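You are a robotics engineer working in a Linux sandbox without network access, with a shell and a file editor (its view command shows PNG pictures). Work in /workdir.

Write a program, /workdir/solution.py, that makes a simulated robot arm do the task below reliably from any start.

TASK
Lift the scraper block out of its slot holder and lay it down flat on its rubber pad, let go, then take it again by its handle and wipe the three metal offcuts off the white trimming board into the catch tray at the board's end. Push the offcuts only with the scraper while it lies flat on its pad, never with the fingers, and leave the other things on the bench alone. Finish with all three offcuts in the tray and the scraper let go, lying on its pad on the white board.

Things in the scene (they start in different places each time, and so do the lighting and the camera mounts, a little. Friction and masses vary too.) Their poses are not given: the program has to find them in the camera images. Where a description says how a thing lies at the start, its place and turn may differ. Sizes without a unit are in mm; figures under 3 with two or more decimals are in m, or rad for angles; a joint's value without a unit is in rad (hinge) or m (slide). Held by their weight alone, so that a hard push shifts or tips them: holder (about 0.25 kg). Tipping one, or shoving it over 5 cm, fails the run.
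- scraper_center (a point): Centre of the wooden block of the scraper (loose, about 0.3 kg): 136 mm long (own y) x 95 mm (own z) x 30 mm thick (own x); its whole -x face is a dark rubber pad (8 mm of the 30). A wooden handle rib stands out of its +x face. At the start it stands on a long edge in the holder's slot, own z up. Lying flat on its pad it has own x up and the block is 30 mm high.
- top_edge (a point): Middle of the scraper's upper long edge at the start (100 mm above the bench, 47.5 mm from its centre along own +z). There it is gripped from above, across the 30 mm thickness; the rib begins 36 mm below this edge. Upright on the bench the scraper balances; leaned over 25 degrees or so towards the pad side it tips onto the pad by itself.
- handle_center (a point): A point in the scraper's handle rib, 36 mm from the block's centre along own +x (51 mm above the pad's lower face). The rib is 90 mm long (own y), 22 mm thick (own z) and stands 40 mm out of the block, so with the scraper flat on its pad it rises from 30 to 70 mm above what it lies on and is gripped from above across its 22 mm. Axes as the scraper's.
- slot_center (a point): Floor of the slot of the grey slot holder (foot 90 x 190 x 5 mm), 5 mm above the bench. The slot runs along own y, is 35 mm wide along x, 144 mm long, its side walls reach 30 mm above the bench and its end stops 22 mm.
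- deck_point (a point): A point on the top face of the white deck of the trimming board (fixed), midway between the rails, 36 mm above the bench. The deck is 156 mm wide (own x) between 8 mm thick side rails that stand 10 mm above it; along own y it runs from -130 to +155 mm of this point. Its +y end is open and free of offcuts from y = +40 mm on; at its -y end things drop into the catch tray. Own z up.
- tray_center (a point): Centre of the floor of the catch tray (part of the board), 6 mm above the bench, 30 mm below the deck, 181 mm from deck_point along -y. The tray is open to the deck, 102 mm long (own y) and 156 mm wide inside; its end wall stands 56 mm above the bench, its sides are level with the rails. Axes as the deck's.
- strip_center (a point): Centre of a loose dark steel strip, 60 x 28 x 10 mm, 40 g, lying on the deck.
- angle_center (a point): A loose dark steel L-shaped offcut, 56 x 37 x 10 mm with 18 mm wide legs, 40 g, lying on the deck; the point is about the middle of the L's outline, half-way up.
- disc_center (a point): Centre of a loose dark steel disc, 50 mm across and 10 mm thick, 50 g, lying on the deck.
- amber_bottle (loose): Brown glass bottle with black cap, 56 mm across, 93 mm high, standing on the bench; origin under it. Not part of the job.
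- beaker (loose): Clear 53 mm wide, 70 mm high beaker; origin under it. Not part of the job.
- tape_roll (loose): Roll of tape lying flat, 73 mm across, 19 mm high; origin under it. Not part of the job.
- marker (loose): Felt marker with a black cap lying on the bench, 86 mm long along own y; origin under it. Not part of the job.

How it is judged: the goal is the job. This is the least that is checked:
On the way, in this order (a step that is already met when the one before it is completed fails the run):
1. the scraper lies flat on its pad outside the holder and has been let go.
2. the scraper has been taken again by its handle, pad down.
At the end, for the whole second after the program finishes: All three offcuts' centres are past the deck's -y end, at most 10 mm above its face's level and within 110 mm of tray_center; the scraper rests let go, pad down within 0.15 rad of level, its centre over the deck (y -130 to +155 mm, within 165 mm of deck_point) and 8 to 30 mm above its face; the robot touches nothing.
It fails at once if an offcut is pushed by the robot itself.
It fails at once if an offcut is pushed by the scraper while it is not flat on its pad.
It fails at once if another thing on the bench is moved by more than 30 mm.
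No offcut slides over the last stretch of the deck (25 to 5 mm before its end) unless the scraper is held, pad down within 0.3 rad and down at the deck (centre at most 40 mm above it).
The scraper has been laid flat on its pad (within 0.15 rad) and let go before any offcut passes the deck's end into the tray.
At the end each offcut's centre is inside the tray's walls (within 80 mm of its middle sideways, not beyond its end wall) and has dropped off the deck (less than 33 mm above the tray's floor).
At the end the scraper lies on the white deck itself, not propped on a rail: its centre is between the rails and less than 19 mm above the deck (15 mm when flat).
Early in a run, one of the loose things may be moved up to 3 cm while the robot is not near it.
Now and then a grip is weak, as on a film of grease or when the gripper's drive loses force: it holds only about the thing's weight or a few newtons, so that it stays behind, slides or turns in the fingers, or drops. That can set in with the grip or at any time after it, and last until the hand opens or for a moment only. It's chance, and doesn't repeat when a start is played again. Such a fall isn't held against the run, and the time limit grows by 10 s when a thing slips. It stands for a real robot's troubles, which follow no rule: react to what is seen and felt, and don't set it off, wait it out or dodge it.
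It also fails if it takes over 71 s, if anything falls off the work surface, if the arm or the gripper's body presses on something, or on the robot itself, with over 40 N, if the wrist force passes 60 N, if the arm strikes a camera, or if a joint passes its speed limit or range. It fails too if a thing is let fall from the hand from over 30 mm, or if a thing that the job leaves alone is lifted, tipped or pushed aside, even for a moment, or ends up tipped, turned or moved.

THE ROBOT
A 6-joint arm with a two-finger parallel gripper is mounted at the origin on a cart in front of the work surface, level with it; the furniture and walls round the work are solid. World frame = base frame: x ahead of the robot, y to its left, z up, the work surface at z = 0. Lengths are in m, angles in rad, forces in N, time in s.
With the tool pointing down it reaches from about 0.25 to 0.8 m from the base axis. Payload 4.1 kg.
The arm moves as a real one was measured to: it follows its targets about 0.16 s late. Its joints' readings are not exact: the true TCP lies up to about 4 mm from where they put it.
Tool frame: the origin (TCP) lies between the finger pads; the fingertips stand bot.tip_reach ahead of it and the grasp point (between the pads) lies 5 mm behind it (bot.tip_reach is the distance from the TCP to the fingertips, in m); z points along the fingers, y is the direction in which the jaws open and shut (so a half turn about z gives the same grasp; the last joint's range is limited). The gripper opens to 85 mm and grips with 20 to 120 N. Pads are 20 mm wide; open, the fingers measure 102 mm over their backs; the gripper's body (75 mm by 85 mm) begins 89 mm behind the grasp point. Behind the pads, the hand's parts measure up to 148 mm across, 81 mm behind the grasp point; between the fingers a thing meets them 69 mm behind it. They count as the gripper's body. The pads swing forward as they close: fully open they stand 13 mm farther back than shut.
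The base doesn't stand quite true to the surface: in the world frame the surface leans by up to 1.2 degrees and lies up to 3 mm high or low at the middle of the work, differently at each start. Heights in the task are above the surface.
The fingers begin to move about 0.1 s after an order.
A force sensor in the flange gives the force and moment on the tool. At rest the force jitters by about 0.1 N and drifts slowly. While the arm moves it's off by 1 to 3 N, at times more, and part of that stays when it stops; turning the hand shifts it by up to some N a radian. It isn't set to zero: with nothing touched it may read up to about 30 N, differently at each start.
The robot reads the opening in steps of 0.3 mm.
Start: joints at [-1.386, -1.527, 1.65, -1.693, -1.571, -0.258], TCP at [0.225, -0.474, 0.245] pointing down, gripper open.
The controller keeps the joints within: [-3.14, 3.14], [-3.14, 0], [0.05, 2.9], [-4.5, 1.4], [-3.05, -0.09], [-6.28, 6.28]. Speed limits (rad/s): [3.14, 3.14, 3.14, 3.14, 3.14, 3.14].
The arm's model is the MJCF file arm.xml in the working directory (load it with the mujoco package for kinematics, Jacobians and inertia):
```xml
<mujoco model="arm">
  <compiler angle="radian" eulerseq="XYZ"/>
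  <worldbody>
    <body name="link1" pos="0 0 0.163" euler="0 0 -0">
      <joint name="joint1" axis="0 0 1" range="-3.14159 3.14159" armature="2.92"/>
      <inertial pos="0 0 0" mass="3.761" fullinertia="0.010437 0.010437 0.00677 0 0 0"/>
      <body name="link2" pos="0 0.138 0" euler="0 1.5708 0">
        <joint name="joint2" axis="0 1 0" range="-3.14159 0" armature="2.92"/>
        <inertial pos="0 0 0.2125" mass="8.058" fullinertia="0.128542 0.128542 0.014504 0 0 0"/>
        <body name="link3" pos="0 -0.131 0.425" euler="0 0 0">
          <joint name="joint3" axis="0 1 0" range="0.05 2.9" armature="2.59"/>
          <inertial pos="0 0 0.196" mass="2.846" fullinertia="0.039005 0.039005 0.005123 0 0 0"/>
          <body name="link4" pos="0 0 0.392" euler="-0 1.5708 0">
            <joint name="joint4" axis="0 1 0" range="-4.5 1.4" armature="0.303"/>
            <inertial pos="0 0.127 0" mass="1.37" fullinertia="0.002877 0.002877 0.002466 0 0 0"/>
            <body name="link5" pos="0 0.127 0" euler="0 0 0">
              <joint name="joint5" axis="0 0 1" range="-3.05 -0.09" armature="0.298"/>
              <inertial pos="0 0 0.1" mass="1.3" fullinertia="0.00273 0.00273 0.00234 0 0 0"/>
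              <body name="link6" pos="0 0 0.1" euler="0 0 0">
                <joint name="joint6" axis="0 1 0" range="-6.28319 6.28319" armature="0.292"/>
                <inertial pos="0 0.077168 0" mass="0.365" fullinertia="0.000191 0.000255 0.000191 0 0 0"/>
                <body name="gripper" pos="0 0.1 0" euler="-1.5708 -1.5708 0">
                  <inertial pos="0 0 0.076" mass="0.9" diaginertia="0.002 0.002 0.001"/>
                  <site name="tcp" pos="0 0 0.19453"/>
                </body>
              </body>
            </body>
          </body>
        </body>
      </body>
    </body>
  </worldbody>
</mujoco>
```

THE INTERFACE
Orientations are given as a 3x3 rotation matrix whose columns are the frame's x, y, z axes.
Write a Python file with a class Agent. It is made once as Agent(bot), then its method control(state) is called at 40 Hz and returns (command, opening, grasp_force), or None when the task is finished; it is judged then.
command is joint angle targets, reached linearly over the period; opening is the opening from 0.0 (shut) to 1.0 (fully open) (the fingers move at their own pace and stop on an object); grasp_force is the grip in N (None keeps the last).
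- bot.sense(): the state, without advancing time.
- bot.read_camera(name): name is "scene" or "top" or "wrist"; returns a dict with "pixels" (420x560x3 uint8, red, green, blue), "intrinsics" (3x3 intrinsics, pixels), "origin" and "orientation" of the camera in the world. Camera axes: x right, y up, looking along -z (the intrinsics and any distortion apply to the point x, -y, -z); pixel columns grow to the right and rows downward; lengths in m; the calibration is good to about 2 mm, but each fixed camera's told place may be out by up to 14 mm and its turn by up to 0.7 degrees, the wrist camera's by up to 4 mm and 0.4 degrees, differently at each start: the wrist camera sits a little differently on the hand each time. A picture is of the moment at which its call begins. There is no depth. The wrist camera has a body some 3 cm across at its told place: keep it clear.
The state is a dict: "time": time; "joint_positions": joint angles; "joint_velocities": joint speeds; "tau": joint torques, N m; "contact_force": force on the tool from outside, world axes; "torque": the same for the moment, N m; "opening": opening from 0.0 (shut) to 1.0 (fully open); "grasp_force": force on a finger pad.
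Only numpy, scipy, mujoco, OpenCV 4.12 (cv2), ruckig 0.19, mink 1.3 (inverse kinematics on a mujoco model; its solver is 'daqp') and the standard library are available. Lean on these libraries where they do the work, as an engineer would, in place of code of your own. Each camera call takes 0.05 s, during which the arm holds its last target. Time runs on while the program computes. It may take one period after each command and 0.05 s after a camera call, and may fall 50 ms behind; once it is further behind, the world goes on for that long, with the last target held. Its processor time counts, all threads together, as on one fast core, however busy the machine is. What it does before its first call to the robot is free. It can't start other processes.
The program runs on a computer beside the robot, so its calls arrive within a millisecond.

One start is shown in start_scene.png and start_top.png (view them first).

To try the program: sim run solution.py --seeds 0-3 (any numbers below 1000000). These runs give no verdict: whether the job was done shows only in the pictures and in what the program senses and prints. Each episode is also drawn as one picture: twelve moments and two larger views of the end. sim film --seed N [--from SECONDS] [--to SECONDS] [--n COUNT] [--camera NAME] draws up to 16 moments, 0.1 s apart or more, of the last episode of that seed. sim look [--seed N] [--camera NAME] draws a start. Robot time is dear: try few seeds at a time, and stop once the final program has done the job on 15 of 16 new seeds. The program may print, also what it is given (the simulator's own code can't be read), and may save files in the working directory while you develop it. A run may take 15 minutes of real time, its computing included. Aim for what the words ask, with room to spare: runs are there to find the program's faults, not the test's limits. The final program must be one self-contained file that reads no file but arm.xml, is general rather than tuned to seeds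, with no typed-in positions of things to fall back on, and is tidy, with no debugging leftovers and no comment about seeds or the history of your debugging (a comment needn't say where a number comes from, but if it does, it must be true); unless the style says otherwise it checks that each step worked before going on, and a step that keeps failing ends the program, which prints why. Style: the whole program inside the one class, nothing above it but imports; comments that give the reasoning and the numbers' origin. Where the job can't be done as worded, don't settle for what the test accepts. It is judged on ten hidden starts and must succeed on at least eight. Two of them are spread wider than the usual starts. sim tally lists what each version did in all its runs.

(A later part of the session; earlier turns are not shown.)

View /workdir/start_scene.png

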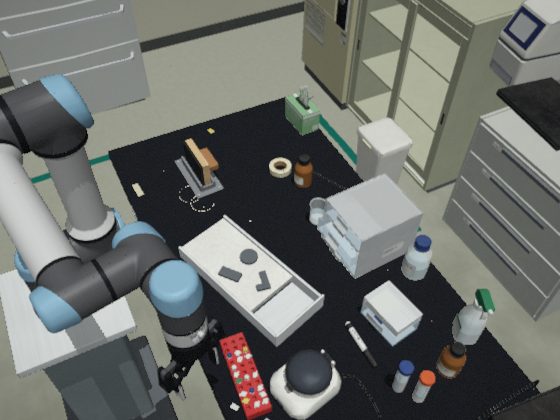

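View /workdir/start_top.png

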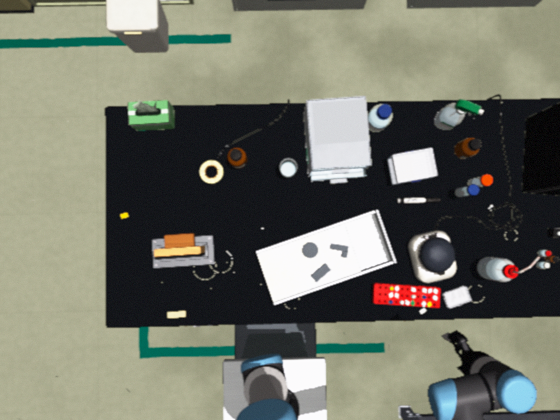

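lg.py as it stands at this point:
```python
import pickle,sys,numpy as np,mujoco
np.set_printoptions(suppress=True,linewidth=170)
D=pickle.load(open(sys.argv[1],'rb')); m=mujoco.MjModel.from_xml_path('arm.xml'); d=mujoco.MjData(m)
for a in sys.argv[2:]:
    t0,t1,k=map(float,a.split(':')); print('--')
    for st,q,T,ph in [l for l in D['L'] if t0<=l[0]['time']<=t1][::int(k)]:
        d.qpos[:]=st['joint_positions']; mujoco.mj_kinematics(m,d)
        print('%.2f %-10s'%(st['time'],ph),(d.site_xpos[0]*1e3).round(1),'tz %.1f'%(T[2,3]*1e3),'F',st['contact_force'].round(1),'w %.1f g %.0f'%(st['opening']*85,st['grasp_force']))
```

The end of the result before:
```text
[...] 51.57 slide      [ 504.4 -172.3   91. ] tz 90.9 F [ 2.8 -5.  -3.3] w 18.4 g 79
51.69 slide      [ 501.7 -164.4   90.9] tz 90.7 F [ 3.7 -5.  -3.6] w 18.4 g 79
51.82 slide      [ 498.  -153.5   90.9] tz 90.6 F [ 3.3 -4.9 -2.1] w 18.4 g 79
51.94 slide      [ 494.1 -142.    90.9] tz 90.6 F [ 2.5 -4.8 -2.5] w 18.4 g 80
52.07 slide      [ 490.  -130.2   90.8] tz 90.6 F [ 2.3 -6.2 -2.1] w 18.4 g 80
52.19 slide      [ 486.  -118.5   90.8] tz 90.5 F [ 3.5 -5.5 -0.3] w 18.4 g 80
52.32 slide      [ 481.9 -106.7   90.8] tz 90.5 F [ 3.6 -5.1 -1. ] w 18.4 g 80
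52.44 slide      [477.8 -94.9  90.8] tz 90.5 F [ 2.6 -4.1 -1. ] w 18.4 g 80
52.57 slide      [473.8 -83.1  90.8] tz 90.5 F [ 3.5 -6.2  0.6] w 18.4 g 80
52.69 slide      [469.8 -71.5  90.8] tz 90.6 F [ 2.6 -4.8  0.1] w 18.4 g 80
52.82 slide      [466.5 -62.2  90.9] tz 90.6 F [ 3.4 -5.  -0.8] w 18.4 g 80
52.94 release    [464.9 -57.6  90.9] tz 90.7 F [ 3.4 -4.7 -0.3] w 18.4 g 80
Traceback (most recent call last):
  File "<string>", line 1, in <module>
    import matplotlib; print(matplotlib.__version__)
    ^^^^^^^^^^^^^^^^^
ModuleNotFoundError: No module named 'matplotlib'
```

```bash
cd /workdir; cat > ov.py <<'E'
import pickle,sys,numpy as np,cv2
exec(open('solution.py').read())
a=Agent(None)
def draw(f,T=None,vi=0,z=2):
    v=f['views'][vi]; T=f['T'] if T is None else T; sh=a.board_edges if f['k']=='B' else a.scraper_edges
    p=a.apply(T,sh['points'])
    for c in [(T,sh['boxes']),*f['covers'],*v['covers']]: p=p[~a.hidden(p,v['eye'],*c)]
    im=cv2.resize(v['rgb'],None,fx=z,fy=z,interpolation=cv2.INTER_CUBIC); uv=(a.project(v,p)+.5)*z-.5
    for u in uv: cv2.circle(im,tuple(np.round(u).astype(int)),1,(0,255,0),-1)
    c=np.clip(np.median(uv,0).astype(int)-300,0,(560*z-600,420*z-600)); im=im[c[1]:c[1]+600,c[0]:c[0]+600].copy()
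    cv2.putText(im,'%.1f q%.2f'%(f['t'],f['q']),(5,20),0,.7,(255,0,255),2); return im
def sheet(ims):
    ims=ims+[ims[0]*0]*(-len(ims)%3)
    cv2.imwrite('m.png',np.vstack([np.hstack(ims[i:i+3]) for i in range(0,len(ims),3)])[...,::-1])
if __name__=='__main__':
    D=pickle.load(open(sys.argv[1],'rb')); ts=list(map(float,sys.argv[2:]))
    sheet([draw(f) for f in D['F'] if f['views'][0]['name']=='wrist' and (not ts or min(abs(f['t']-t) for t in ts)<.06)][:9])
E
python ov.py d/r_21361575.pkl 4.2 6.1 9.1 13.9 15.9 34.7 45.5 54.6; python lg.py d/r_21361575.pkl 26.1:27.1:2 42.5:43.5:3
```

View /workdir/m.png

```text
--
26.11 grip       [434.9 208.4  53.2] tz 53.1 F [ 3.  -7.1 -1.4] w 26.8 g 1
26.16 grip       [435.  208.4  53.3] tz 53.1 F [-8.2 -8.5 18.8] w 20.0 g 47
26.21 grip       [435.1 208.4  53.6] tz 53.1 F [-2.4 -7.3  8.6] w 18.7 g 79
26.26 grip       [435.  208.4  53.6] tz 53.1 F [-2.5 -7.   8.4] w 18.7 g 79
26.36 lift       [435.1 208.4  53.6] tz 53.2 F [-1.1 -7.1  5.7] w 18.7 g 79
26.41 lift       [435.1 208.4  53.6] tz 53.6 F [-1.5 -7.2  6.3] w 18.7 g 79
26.46 lift       [435.1 208.4  53.6] tz 54.7 F [-0.3 -7.1  4.4] w 18.7 g 79
26.51 lift       [435.  208.4  53.6] tz 56.8 F [ 2.9 -6.  -3.9] w 18.7 g 78
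26.56 lift       [434.8 208.5  53.9] tz 59.7 F [ 2.2 -4.7 -7.1] w 18.7 g 77
26.61 lift       [434.7 208.5  54.8] tz 63.5 F [ 2.6 -4.3 -6.9] w 18.7 g 75
26.66 lift       [434.6 208.5  56.6] tz 68.2 F [ 2.8 -4.8 -6. ] w 18.7 g 72
26.71 lift       [434.6 208.5  59.1] tz 73.7 F [ 1.7 -4.6 -5.8] w 18.7 g 67
26.76 lift       [434.6 208.6  62.6] tz 79.6 F [ 2.4 -4.8 -5.9] w 18.7 g 62
26.81 lift       [434.7 208.6  66.8] tz 85.6 F [ 2.4 -4.8 -5.7] w 18.7 g 56
26.86 lift       [434.7 208.6  71.8] tz 91.4 F [ 2.2 -4.4 -5.4] w 18.7 g 50
26.91 lift       [434.8 208.6  77.2] tz 96.8 F [ 2.  -4.8 -4.7] w 18.4 g 44
26.96 lift       [434.9 208.6  82.8] tz 101.4 F [ 2.  -3.9 -4.5] w 16.8 g 57
27.01 lift       [434.9 208.6  88.4] tz 105.2 F [ 2.8 -4.1 -4.3] w 14.8 g 64
27.06 back_off   [435.  208.6  93.7] tz 91.1 F [ 2.3 -3.9 -2.6] w 3.2 g 0
--
42.52 grip       [438.6 213.3  53.4] tz 53.4 F [ 2.  -6.4 -1.8] w 23.2 g 1
42.59 grip       [438.8 213.5  54. ] tz 53.4 F [-3.5 -5.9 12.8] w 18.4 g 81
42.67 lift       [438.7 213.5  54. ] tz 53.4 F [-3.  -5.9 12.4] w 18.4 g 81
42.79 lift       [438.7 213.5  54. ] tz 53.9 F [-3.3 -6.  12.1] w 18.4 g 81
42.87 lift       [438.7 213.5  54.1] tz 55.9 F [-2.3 -6.5  8.6] w 18.4 g 80
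42.94 lift       [438.6 213.4  54.4] tz 60.0 F [ 2.1 -5.7 -5.3] w 18.4 g 80
43.02 lift       [438.3 213.5  55.9] tz 66.0 F [ 1.7 -5.1 -6.9] w 18.4 g 80
43.09 lift       [438.3 213.5  59.4] tz 74.0 F [ 2.1 -4.8 -7.2] w 18.4 g 80
43.17 lift       [438.3 213.5  64.8] tz 82.9 F [ 1.6 -4.3 -6.8] w 18.4 g 80
43.24 lift       [438.3 213.6  71.9] tz 91.8 F [ 1.6 -5.1 -7.3] w 18.4 g 80
43.32 lift       [438.4 213.6  80.2] tz 100.2 F [ 2.  -4.8 -7.2] w 18.4 g 80
43.39 lift       [438.5 213.6  88.7] tz 107.0 F [ 2.1 -6.  -6.1] w 18.4 g 80
43.47 lift       [438.6 213.6  96.9] tz 111.7 F [ 2.1 -4.7 -6.7] w 18.4 g 80
```

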